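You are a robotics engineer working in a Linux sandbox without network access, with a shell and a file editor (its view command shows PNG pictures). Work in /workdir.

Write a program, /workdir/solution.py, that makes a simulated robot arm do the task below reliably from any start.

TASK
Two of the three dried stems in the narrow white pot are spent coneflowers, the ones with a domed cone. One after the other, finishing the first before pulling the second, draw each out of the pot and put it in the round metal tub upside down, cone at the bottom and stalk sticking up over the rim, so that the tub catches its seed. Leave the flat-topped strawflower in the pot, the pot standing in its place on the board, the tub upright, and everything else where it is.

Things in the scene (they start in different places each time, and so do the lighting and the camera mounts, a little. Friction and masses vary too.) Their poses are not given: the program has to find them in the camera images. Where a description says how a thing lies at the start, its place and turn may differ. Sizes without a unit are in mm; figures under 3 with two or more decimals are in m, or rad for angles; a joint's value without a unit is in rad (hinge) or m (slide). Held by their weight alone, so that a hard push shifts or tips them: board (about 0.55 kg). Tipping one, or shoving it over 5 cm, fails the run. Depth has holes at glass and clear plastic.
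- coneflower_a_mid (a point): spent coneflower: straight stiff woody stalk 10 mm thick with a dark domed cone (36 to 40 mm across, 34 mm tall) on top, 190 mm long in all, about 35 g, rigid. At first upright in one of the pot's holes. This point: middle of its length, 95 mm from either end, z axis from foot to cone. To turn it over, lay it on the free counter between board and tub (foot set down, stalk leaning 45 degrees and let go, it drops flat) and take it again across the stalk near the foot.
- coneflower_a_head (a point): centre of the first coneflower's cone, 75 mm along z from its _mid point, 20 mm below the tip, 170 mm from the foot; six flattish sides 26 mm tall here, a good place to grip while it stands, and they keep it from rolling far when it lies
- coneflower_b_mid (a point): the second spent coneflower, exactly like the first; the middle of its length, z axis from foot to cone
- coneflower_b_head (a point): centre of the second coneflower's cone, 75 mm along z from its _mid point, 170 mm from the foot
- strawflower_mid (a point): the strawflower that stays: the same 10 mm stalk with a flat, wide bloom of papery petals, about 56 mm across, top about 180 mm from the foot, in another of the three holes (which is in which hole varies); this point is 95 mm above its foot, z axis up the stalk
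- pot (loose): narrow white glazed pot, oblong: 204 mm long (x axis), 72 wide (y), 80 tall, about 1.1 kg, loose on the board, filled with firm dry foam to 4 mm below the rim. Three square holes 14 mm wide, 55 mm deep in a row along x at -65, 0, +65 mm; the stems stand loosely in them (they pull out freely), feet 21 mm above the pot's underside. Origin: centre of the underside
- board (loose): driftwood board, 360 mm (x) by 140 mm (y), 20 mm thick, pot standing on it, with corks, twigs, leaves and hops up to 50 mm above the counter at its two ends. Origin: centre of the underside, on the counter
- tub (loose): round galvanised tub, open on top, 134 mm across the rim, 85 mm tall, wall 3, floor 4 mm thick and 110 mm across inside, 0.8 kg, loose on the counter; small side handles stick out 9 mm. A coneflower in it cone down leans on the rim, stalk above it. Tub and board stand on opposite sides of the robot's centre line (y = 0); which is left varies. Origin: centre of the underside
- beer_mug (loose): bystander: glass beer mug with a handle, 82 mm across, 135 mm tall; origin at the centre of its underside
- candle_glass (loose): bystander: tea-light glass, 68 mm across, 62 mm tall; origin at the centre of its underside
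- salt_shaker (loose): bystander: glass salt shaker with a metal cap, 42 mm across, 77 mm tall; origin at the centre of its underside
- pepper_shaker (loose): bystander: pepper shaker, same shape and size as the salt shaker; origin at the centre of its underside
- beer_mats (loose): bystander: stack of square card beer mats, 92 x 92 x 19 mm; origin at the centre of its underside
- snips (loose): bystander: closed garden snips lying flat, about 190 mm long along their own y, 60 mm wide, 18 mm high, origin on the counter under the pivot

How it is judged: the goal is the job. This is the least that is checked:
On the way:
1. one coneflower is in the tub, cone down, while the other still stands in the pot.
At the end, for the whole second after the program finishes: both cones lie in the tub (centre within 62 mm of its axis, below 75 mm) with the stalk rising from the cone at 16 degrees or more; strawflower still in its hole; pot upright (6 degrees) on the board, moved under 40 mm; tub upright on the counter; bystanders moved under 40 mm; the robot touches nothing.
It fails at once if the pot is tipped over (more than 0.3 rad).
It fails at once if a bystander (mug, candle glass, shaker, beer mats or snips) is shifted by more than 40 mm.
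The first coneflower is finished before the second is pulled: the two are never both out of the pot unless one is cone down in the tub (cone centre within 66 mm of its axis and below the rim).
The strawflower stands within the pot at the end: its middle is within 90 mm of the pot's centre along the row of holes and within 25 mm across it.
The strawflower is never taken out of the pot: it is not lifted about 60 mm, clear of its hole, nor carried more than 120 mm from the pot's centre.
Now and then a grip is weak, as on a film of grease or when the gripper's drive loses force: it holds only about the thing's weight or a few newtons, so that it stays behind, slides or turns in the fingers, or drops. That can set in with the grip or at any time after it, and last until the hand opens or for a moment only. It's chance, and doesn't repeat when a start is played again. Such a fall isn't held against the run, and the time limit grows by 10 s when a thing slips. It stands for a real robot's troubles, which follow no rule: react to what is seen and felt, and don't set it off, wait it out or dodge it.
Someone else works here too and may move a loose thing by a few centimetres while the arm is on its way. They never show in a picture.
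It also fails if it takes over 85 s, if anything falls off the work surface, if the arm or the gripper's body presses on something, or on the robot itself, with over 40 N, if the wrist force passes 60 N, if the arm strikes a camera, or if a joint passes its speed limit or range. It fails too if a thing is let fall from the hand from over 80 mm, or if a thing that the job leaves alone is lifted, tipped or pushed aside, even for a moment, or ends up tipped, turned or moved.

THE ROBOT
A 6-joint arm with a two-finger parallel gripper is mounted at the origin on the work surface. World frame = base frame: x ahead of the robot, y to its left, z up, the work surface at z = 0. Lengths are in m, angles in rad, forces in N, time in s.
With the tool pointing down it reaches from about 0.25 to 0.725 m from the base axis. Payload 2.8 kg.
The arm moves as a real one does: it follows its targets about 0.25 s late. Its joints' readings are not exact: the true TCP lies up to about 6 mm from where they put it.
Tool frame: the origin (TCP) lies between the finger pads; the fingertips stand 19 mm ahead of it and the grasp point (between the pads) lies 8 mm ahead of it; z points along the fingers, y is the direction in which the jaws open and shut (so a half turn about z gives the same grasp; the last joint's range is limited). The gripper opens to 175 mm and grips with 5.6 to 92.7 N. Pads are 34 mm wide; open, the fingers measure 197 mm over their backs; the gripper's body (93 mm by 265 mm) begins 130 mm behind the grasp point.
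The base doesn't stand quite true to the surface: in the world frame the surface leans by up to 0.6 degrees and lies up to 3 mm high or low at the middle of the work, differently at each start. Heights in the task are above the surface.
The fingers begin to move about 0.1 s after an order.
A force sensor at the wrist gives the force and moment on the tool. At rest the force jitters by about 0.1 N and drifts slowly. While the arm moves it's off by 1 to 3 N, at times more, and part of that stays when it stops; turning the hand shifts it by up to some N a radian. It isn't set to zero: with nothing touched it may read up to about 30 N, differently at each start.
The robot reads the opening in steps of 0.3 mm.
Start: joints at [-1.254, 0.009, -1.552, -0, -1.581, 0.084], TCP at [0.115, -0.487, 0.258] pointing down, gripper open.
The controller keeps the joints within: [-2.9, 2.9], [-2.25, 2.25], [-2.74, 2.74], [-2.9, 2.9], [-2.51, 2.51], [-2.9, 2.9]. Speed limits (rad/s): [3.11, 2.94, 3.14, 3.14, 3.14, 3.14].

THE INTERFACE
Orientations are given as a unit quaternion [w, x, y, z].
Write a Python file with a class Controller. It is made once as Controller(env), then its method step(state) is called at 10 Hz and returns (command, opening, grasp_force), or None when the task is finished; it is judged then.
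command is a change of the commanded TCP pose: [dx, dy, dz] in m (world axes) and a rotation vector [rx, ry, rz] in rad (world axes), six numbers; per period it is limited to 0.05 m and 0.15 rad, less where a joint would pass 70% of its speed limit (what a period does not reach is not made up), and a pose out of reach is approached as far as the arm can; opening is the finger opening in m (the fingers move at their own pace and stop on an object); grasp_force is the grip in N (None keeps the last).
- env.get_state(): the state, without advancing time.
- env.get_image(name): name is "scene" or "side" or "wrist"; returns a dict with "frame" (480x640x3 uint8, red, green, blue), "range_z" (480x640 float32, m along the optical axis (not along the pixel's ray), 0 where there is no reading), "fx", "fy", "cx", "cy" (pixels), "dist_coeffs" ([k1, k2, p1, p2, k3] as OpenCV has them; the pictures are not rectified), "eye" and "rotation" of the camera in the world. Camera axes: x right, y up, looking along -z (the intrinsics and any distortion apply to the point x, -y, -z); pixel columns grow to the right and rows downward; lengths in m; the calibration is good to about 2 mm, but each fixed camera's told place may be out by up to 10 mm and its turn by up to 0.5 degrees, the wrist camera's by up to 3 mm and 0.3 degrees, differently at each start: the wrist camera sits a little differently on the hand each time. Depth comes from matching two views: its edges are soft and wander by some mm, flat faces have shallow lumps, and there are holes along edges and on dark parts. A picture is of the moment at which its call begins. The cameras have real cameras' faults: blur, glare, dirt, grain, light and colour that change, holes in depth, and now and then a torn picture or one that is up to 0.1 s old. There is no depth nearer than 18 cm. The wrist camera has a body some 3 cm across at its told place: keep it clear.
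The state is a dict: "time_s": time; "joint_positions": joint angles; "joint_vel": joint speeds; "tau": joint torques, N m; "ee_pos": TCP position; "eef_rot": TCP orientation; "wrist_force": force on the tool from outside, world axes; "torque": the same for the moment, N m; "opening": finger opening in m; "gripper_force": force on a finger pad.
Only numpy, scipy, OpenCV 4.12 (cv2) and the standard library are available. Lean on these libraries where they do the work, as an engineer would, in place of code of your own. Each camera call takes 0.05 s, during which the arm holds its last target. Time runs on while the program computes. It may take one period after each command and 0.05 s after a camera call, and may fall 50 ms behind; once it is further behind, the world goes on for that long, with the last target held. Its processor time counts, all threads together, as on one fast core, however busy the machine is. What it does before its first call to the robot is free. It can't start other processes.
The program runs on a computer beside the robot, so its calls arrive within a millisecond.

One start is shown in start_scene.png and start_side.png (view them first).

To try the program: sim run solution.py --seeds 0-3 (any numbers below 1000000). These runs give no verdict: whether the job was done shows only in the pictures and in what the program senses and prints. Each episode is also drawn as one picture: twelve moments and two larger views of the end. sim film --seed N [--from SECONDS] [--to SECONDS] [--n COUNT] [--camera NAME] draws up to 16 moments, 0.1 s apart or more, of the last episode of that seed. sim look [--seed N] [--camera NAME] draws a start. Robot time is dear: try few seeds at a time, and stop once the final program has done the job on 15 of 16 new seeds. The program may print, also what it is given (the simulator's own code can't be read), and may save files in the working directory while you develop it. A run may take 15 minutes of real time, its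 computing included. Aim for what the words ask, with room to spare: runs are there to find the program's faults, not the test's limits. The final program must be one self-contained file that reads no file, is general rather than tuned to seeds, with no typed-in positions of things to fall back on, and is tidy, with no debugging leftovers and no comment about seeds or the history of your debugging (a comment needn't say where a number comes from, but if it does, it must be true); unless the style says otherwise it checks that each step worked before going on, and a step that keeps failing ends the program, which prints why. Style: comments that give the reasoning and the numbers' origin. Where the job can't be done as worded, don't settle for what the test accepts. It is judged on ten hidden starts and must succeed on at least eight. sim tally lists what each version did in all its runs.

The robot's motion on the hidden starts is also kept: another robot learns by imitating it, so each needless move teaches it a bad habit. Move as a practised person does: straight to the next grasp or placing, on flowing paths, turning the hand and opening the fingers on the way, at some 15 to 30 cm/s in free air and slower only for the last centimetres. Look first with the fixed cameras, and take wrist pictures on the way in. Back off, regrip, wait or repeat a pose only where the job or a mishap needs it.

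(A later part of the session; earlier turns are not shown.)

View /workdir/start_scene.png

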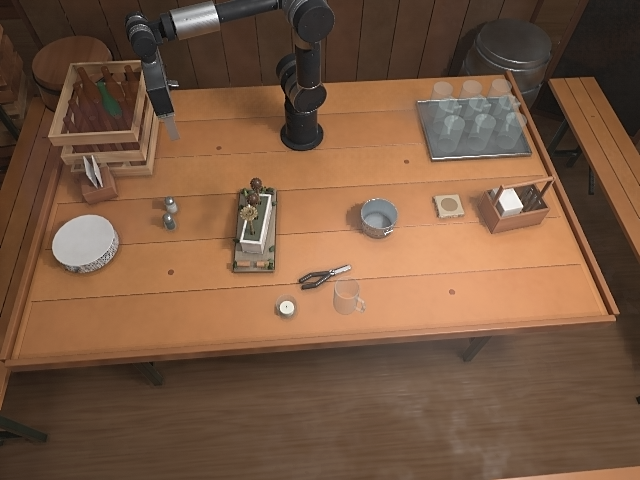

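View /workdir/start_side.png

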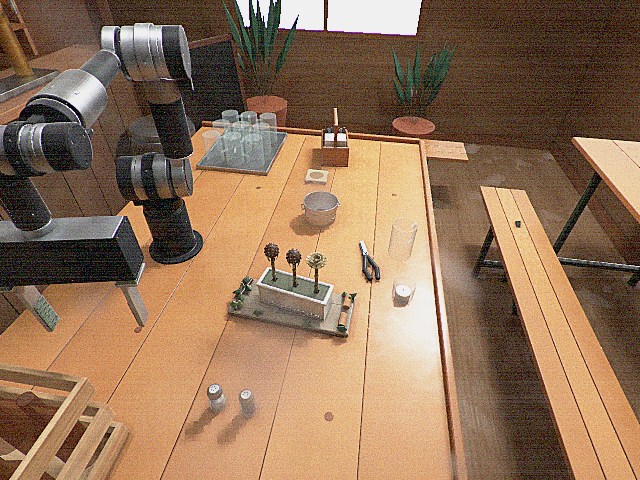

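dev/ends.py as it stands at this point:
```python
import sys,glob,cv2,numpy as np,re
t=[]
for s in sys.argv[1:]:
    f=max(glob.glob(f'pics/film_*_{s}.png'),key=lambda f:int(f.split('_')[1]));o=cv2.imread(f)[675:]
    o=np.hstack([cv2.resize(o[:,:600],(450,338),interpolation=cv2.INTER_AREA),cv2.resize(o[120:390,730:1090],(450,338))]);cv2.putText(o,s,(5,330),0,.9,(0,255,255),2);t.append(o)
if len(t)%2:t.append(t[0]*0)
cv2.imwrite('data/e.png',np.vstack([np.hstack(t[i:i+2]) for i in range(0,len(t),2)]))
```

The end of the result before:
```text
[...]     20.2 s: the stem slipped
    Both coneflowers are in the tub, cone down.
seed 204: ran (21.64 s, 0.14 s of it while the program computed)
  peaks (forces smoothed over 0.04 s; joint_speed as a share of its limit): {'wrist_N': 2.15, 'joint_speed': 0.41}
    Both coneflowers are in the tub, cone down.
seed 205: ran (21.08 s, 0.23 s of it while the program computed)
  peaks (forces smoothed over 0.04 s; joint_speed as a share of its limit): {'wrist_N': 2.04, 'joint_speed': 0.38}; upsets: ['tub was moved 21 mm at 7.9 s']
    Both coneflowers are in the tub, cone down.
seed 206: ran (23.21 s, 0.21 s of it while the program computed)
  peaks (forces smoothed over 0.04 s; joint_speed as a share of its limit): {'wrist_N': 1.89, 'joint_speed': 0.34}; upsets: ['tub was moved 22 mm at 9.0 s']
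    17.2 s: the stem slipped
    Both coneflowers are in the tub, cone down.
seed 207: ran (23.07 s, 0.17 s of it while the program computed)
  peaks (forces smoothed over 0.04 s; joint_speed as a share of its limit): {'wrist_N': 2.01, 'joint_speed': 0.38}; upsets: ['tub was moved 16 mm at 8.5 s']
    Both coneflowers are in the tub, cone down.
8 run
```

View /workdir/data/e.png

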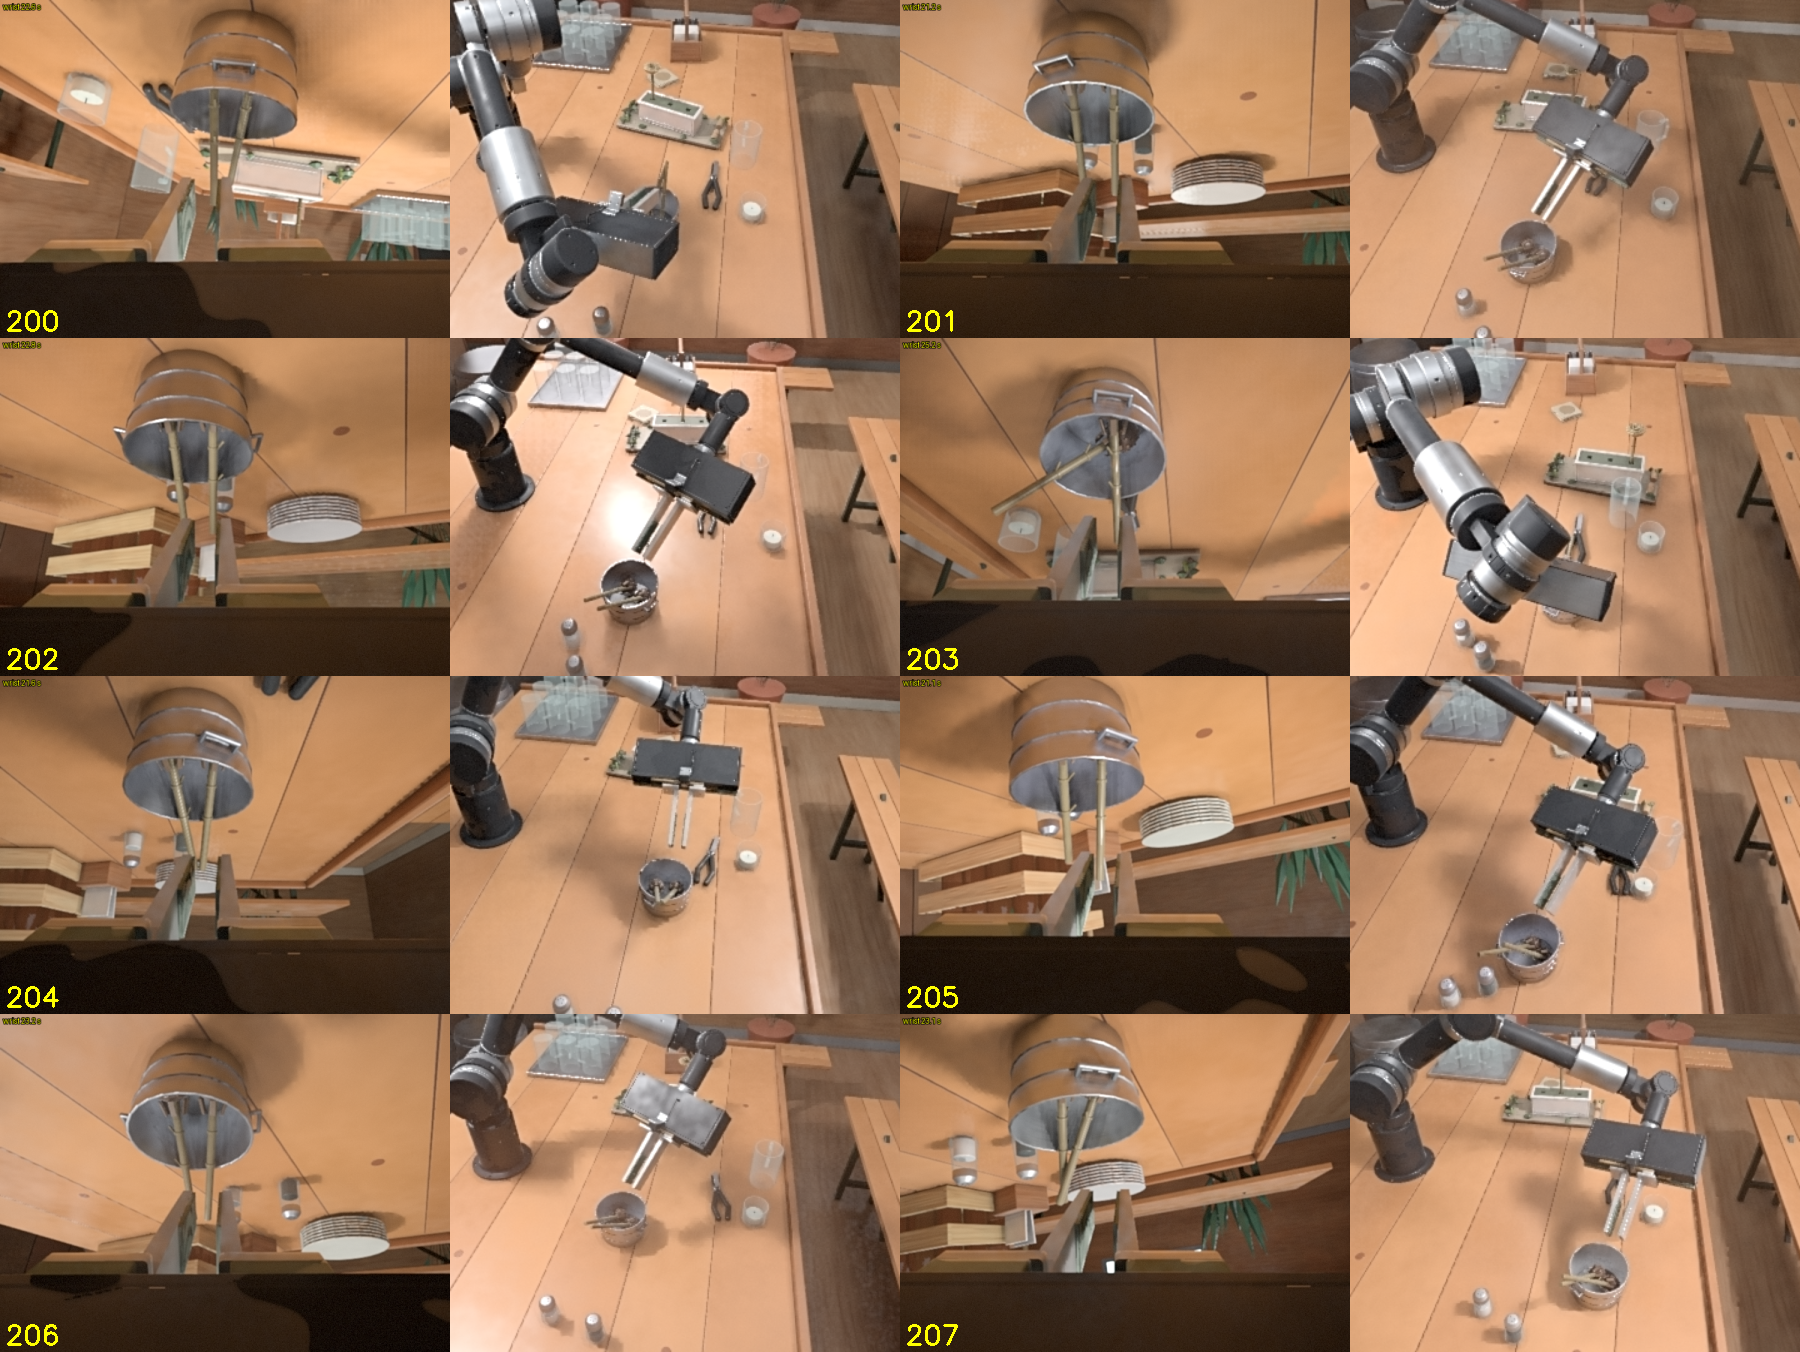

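```bash
cd /workdir; sim film --seed 203 --from 18.5 --to 20.1 --n 4 --camera wrist; cp $(ls -t pics/part* | head -1) data/p1.png; sim film --seed 206 --from 15.5 --to 17.1 --n 4 --camera wrist; cp $(ls -t pics/part* | head -1) data/p2.png; python3 - <<'E'
import cv2,numpy as np
rows=[]
for f,idx in(('p1',None),('p2',None),('p',[0,7,8,11])):
    a=cv2.imread(f'/workdir/data/{f}.png');print(a.shape)
    nc=4 if a.shape[0]!=900 else 2;w=1200//nc;h=w*3//4
    t=[a[(i//nc)*h:(i//nc+1)*h,(i%nc)*w:(i%nc+1)*w] for i in(idx or range(4))]
    rows.append(np.hstack([cv2.resize(x[int(.12*h):int(.62*h),int(.3*w):int(.62*w)],(384,450),interpolation=cv2.INTER_CUBIC) for x in t]))
cv2.imwrite('/workdir/data/a.png',np.vstack(rows))
E
sim tally | tail -12
```

View /workdir/data/a.png

```text
picture: /workdir/pics/part_3_203.png
picture: /workdir/pics/part_4_206.png
(900, 1200, 3)
(900, 1200, 3)
(675, 1200, 3)
version 10, dev/run.py: 1 runs, on seeds 10; peak wrist force 4 N, highest fall 236 mm, largest shift of a thing to be left alone 0 mm
version 11, dev/run.py: 1 runs, on seeds 11; peak wrist force 4 N, highest fall 255 mm, largest shift of a thing to be left alone 0 mm
version 12, dev/run.py: 1 runs, on seeds 12; peak wrist force 62 N, highest fall 0 mm, largest shift of a thing to be left alone 0 mm
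version 13, dev/run.py: 1 runs, on seeds 12; peak wrist force 40 N, highest fall 37 mm, largest shift of a thing to be left alone 0 mm
version 14, dev/run.py: 1 runs, on seeds 13; peak wrist force 35 N, highest fall 5 mm, largest shift of a thing to be left alone 0 mm
version 15, dev/run.py: 1 runs, on seeds 12; peak wrist force 3 N, highest fall 5 mm, largest shift of a thing to be left alone 0 mm
version 16, dev/run.py: 1 runs, on seeds 14; peak wrist force 2 N, highest fall 6 mm, largest shift of a thing to be left alone 0 mm
version 17, dev/run.py: 1 runs, on seeds 15; peak wrist force 5 N, highest fall 4 mm, largest shift of a thing to be left alone 0 mm
version 18, dev/run.py: 1 runs, on seeds 16; peak wrist force 5 N, highest fall 270 mm, largest shift of a thing to be left alone 0 mm
version 19, solution.py: 8 runs, on seeds 100-107; peak wrist force 2 N, highest fall 6 mm, largest shift of a thing to be left alone 0 mm
version 20, dev/run.py: 1 runs, on seeds 103; peak wrist force 2 N, highest fall 4 mm, largest shift of a thing to be left alone 0 mm
version 21, solution.py as it stands: 8 runs, on seeds 200-207; peak wrist force 4 N, highest fall 6 mm, largest shift of a thing to be left alone 0 mm
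```

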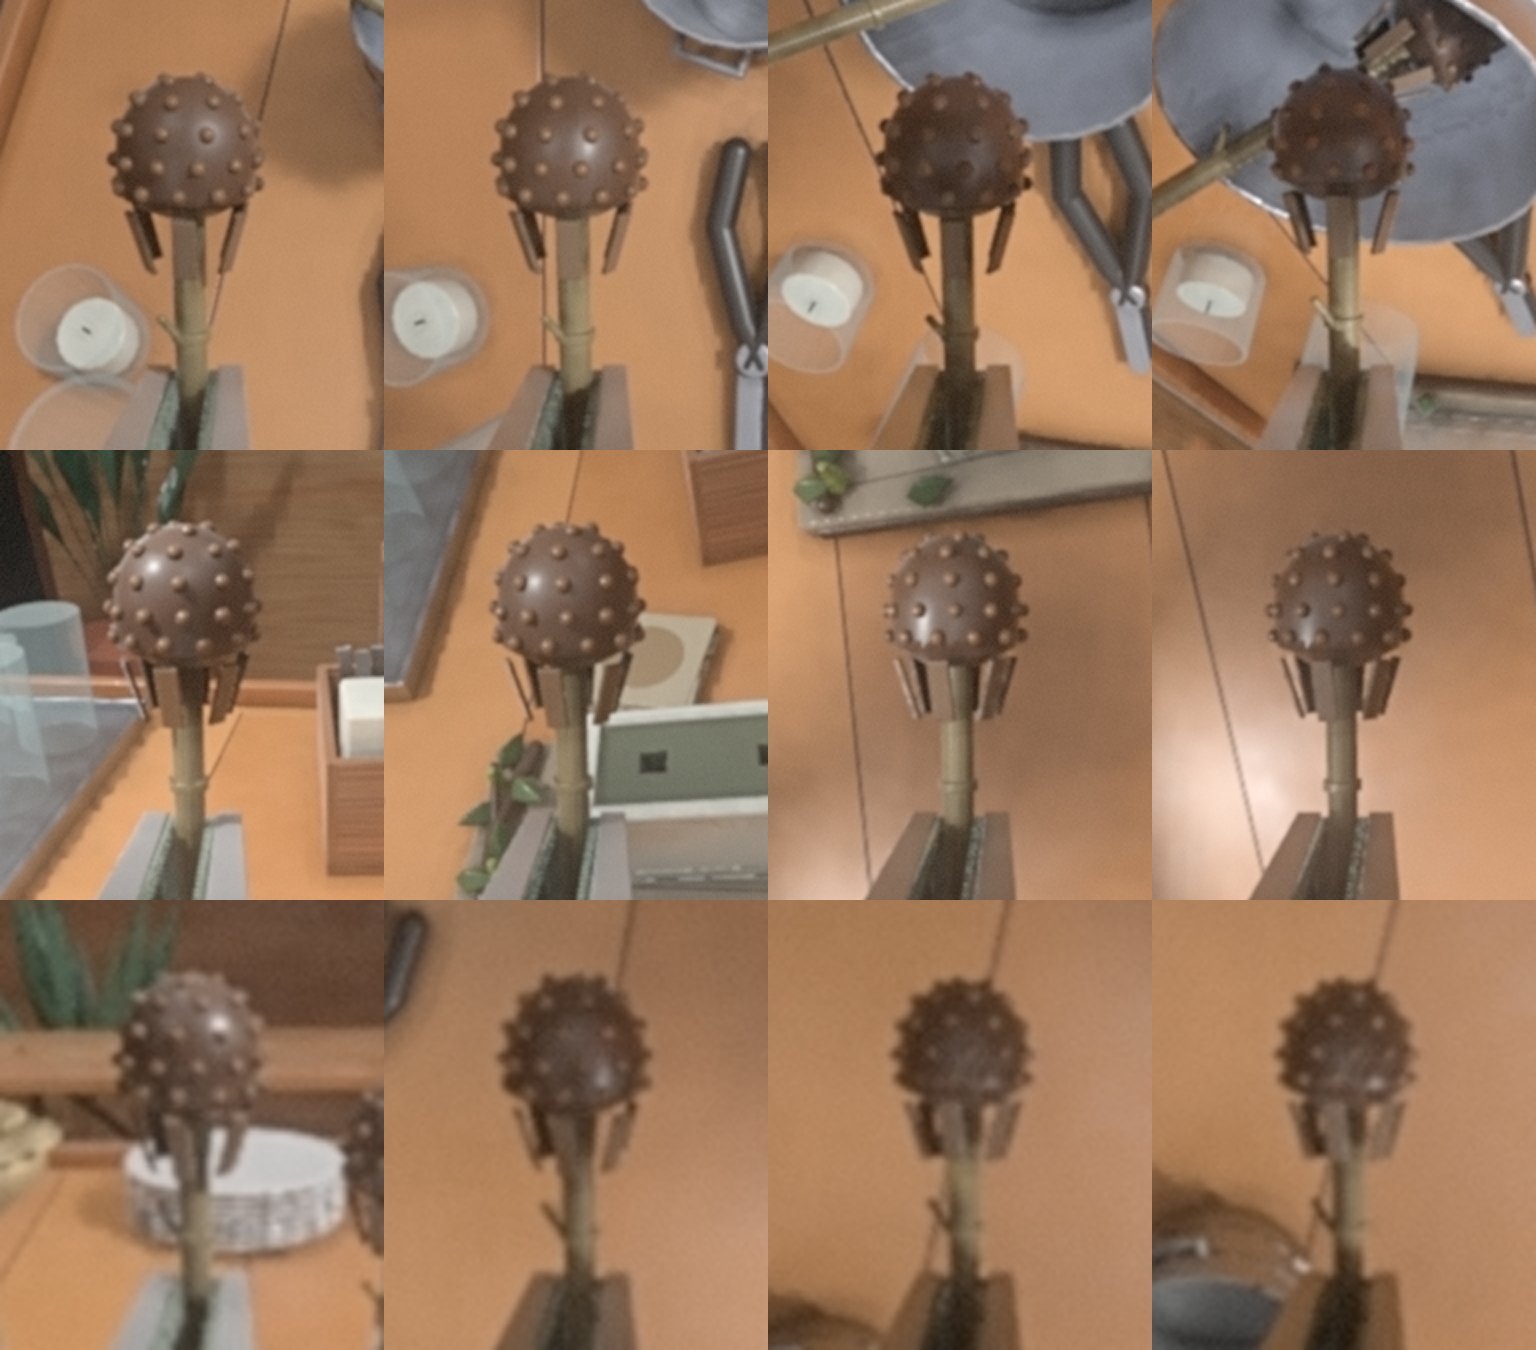

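```bash
cd /workdir; md5sum solution.py; sim run solution.py --seeds 208-215 | grep -v -E "drawn|printed"; python3 dev/ends.py $(seq 208 215); sim tally | tail -1
```

View /workdir/data/e.png

```text
b95e8770a0c5a5616011f1b615b8ff8d  solution.py
seed 208: ran (24.46 s, 0.26 s of it while the program computed)
  peaks (forces smoothed over 0.04 s; joint_speed as a share of its limit): {'wrist_N': 1.87, 'joint_speed': 0.34}
    18.3 s: the stem slipped
    Both coneflowers are in the tub, cone down.
seed 209: ran (21.23 s, 0.28 s of it while the program computed)
  peaks (forces smoothed over 0.04 s; joint_speed as a share of its limit): {'wrist_N': 1.9, 'joint_speed': 0.51}
    Both coneflowers are in the tub, cone down.
seed 210: ran (23.62 s, 0.27 s of it while the program computed)
  peaks (forces smoothed over 0.04 s; joint_speed as a share of its limit): {'wrist_N': 2.3, 'joint_speed': 0.53}; upsets: ['tub was moved 23 mm at 8.3 s']
    Both coneflowers are in the tub, cone down.
seed 211: ran (22.53 s, 0.28 s of it while the program computed)
  peaks (forces smoothed over 0.04 s; joint_speed as a share of its limit): {'wrist_N': 10.44, 'joint_speed': 0.52}; upsets: ['tub was moved 22 mm at 8.6 s']
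    Both coneflowers are in the tub, cone down.
seed 212: ran (23.57 s, 0.17 s of it while the program computed)
  peaks (forces smoothed over 0.04 s; joint_speed as a share of its limit): {'wrist_N': 2.55, 'joint_speed': 0.46}
    Both coneflowers are in the tub, cone down.
seed 213: ran (20.25 s, 0.15 s of it while the program computed)
  peaks (forces smoothed over 0.04 s; joint_speed as a share of its limit): {'wrist_N': 2.74, 'joint_speed': 0.43}
    Both coneflowers are in the tub, cone down.
seed 214: ran (3.41 s, 1.56 s of it while the program computed)
  peaks (forces smoothed over 0.04 s; joint_speed as a share of its limit): {'wrist_N': 0.05, 'joint_speed': 0.0}
    0.0 s: there is no clear way to a coneflower
    0.8 s: there is no clear way to a coneflower
    1.2 s: there is no clear way to a coneflower
    1.5 s: there is no clear way to a coneflower
    1.8 s: there is no clear way to a coneflower
    Giving up after 5 tries: there is no clear way to a coneflower
seed 215: ran (22.43 s, 0.13 s of it while the program computed)
  peaks (forces smoothed over 0.04 s; joint_speed as a share of its limit): {'wrist_N': 1.63, 'joint_speed': 0.4}; upsets: ['tub was moved 25 mm at 2.5 s']
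    Both coneflowers are in the tub, cone down.
8 run
version 21, solution.py as it stands: 16 runs, on seeds 200-215; peak wrist force 10 N, highest fall 6 mm, largest shift of a thing to be left alone 4 mm
```

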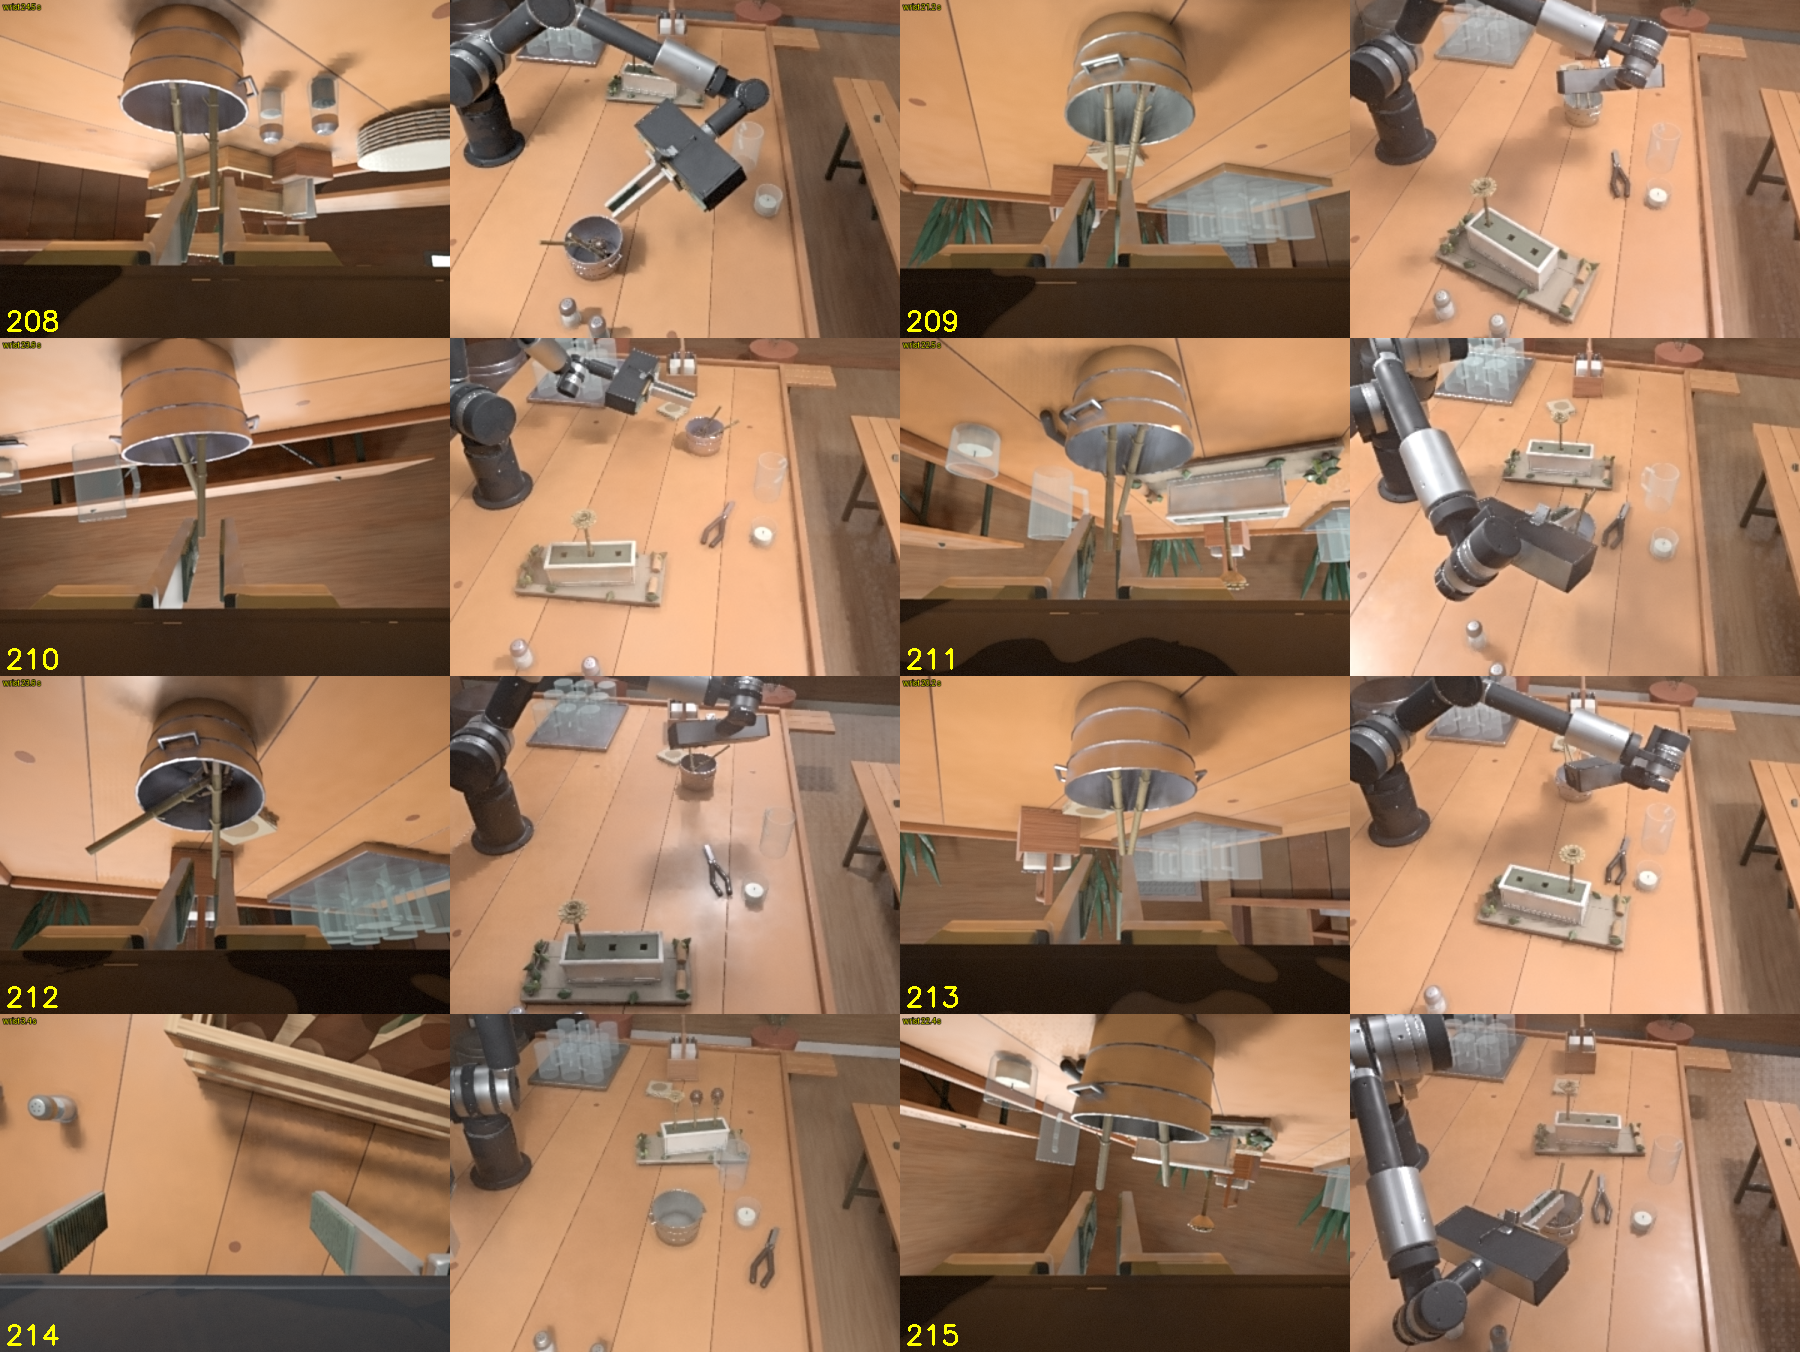

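```bash
cd /workdir; sim film --seed 211 --from 3 --to 21 --n 16 --camera side; cp $(ls -t pics/part* | head -1) data/p1.png;  sim film --seed 211 --from 3 --to 21 --n 16 --camera wrist; cp $(ls -t pics/part* | head -1) data/p2.png; sim look --seed 214 --camera scene
```

View /workdir/data/p1.png

View /workdir/data/p2.png

View /workdir/pics/look_214.png

```text
picture: /workdir/pics/part_5_211.png
picture: /workdir/pics/part_6_211.png
picture: /workdir/pics/look_7.png
```

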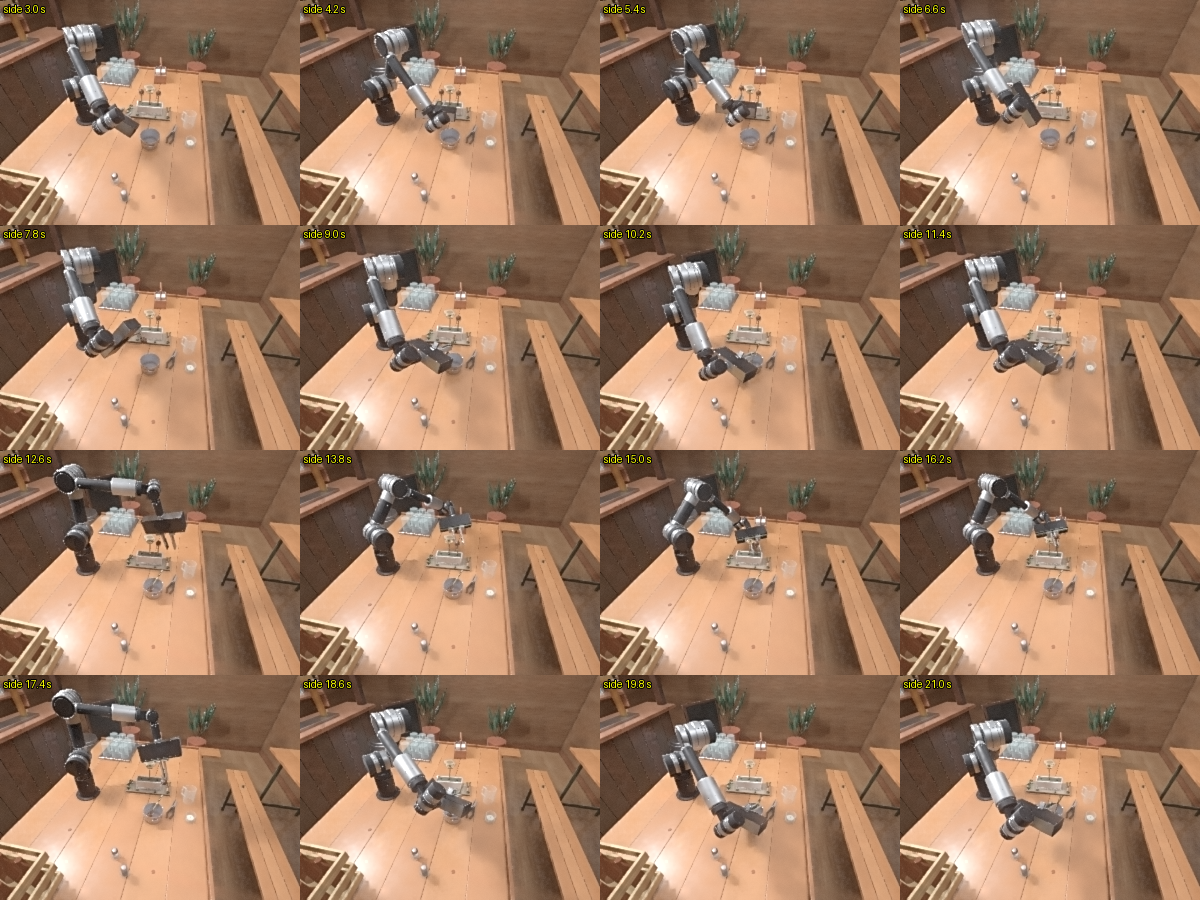

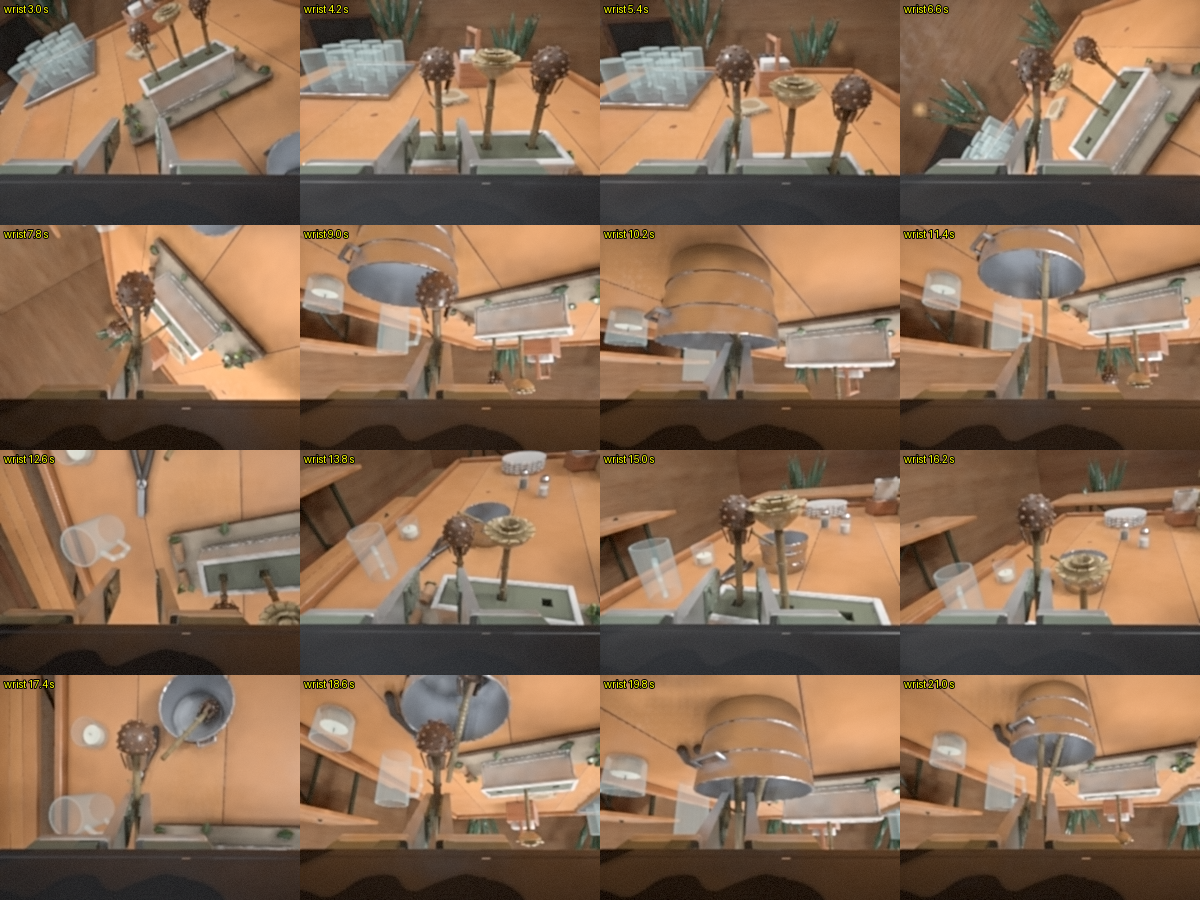

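```text
The path /workdir/pics/look_214.png does not exist. Please provide a valid path.
```

```bash
cd /workdir; sim film --seed 211 --from 13.6 --to 16.6 --n 16 --camera wrist; cp $(ls -t pics/part* | head -1) data/p1.png;  sim film --seed 211 --from 18.4 --to 20.4 --n 16 --camera wrist; cp $(ls -t pics/part* | head -1) data/p2.png
```

View /workdir/data/p1.png

View /workdir/data/p2.png

View /workdir/pics/look_7.png

```text
picture: /workdir/pics/part_7_211.png
picture: /workdir/pics/part_8_211.png
```

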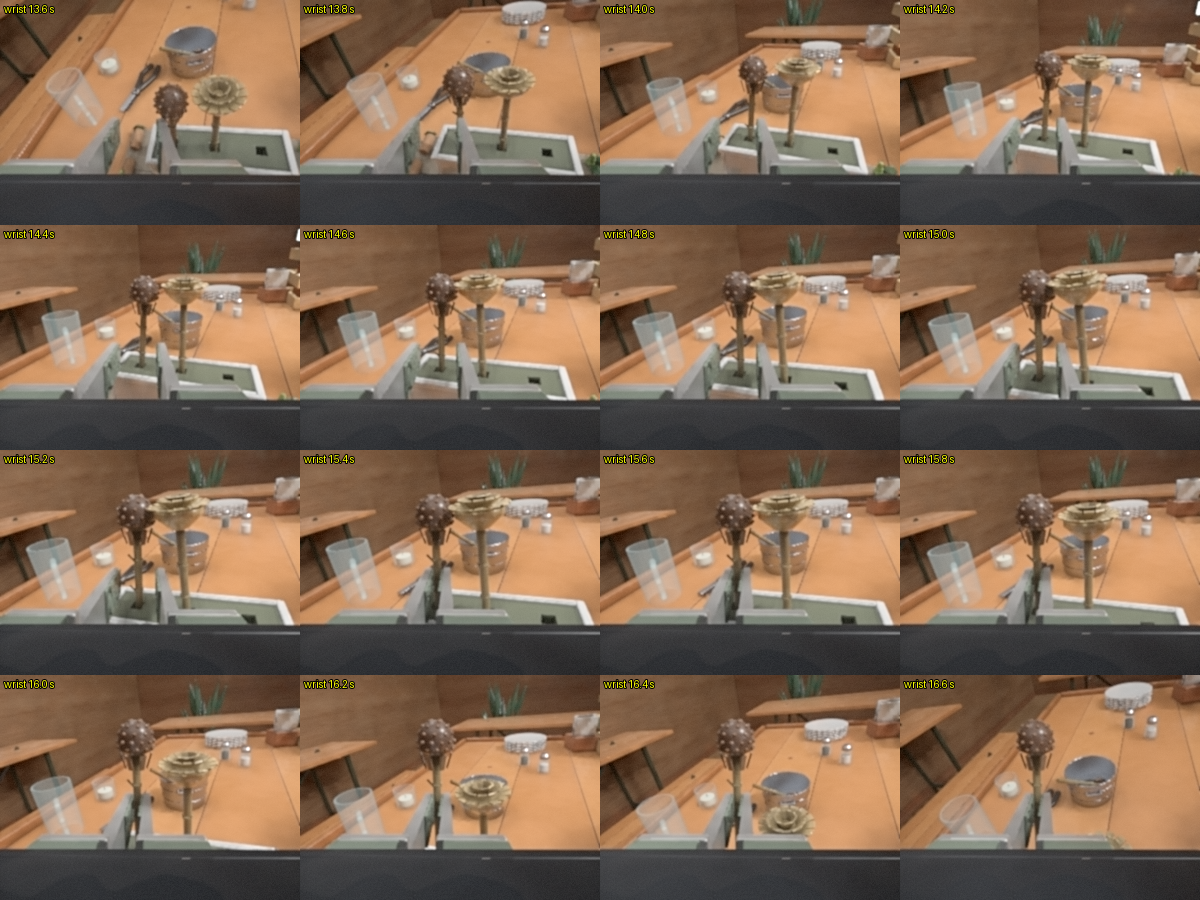

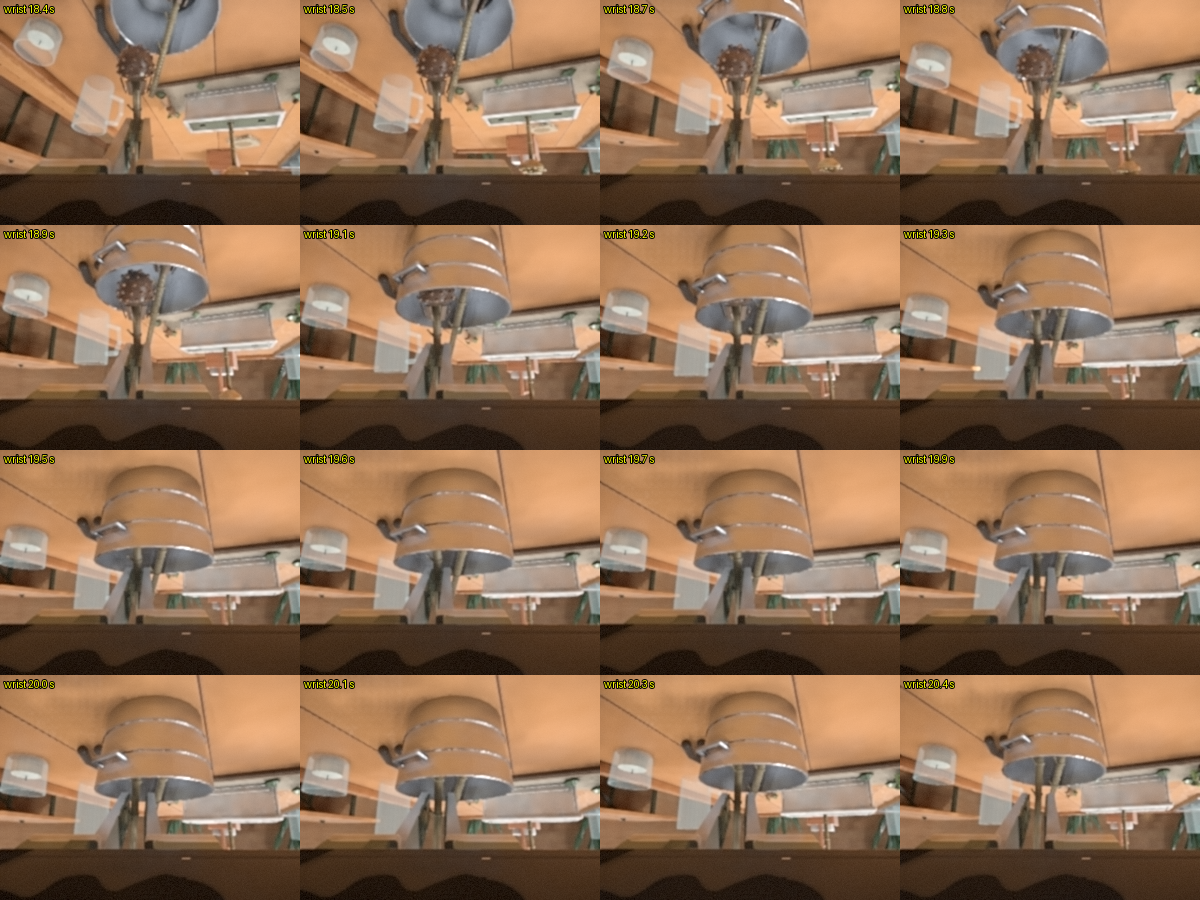

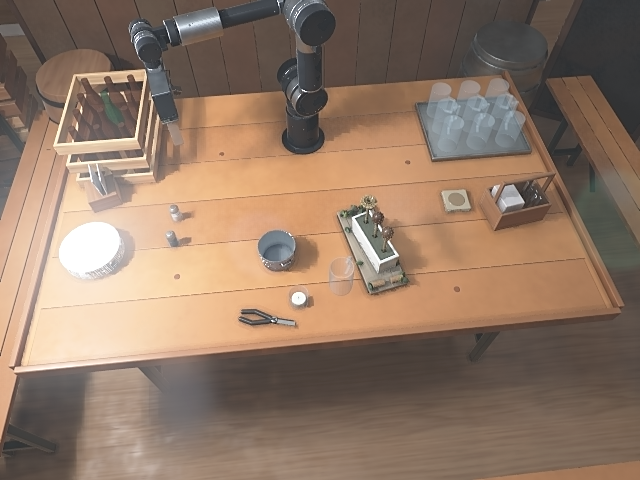

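```bash
cd /workdir; sim film --seed 211 --from 8.3 --to 11.3 --n 16 --camera wrist; cp $(ls -t pics/part* | head -1) data/p1.png;  sim film --seed 211 --from 8.4 --to 12.6 --n 4 --camera scene; cp $(ls -t pics/part* | head -1) data/p2.png
```

View /workdir/data/p1.png

View /workdir/data/p2.png

```text
picture: /workdir/pics/part_9_211.png
picture: /workdir/pics/part_10_211.png
```

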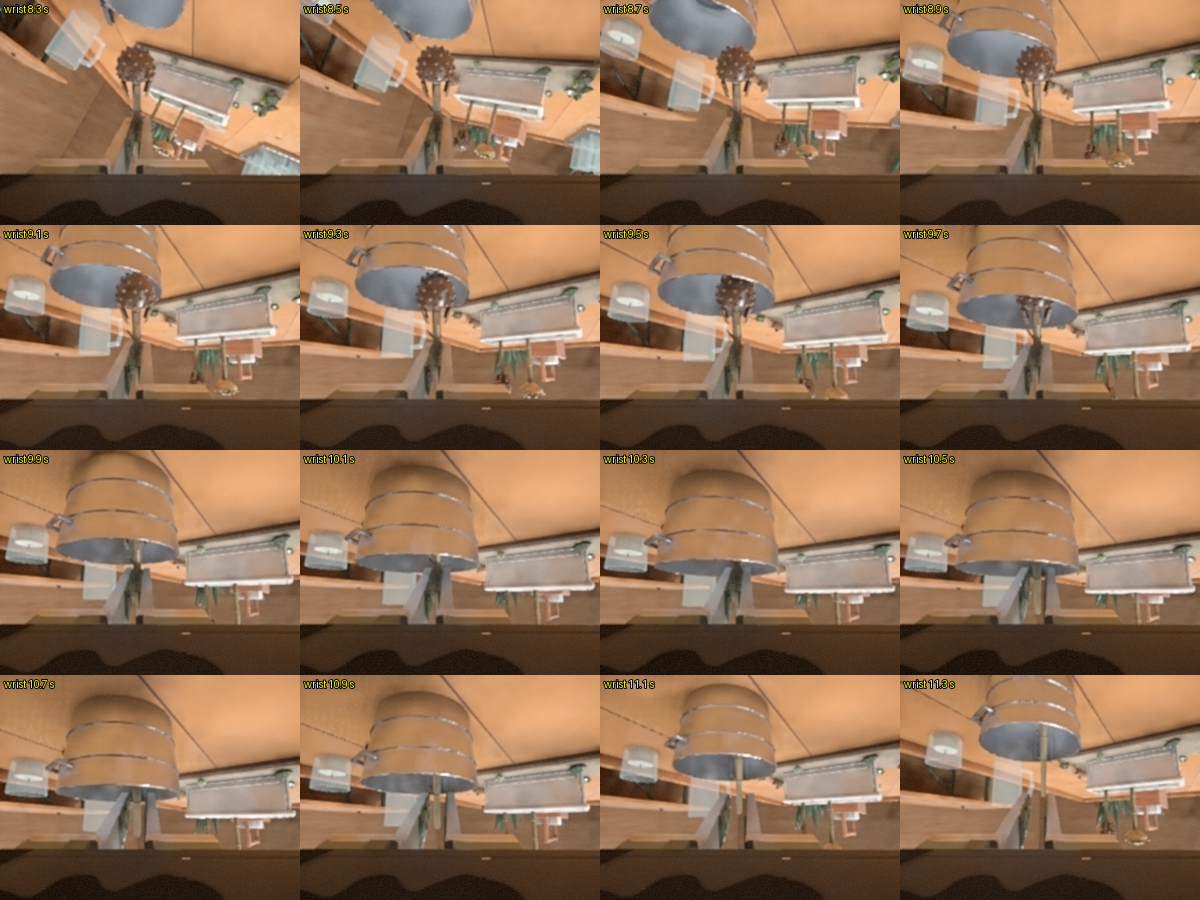

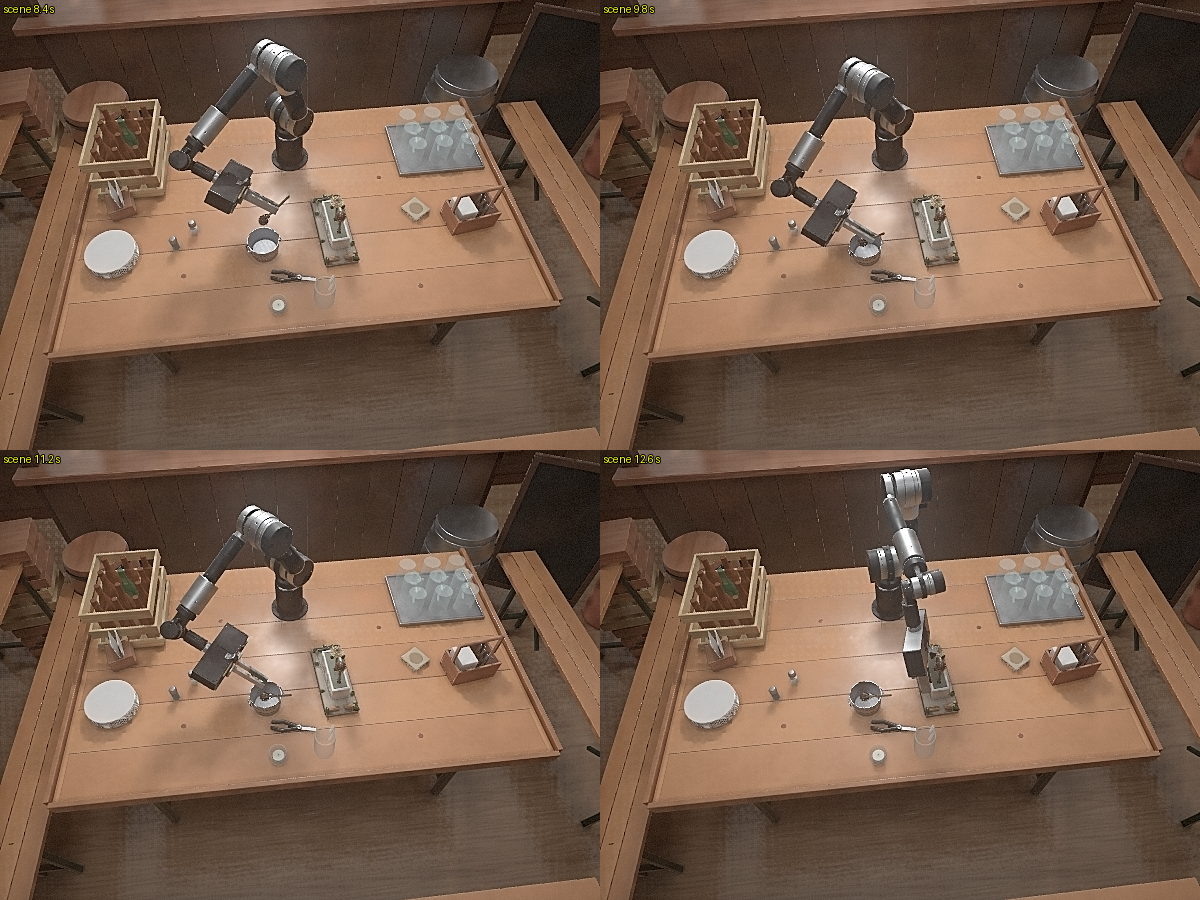

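```bash
cd /workdir; rm -rf data __pycache__ dev/__pycache__; md5sum solution.py; grep -nE "^(import|from) |open\(|pickle|seed [0-9]|print\(" solution.py; sim tally | tail -1
```

```text
b95e8770a0c5a5616011f1b615b8ff8d  solution.py
7:from wherever it ends up.
12:import copy
13:import itertools
14:from collections import Counter
15:from typing import NamedTuple
17:import cv2
18:import numpy as np
19:from scipy import ndimage, optimize, spatial
20:from scipy.spatial.transform import Rotation, Slerp
1047:            print("Giving up: out of time")
1072:                    print("Both coneflowers are in the tub, cone down.")
1077:                print(f"{self.now():.1f} s: {why}")
1079:                    print(f"Giving up after {self.TRIES} tries: {why}")
version 21, solution.py as it stands: 16 runs, on seeds 200-215; peak wrist force 10 N, highest fall 6 mm, largest shift of a thing to be left alone 4 mm
```

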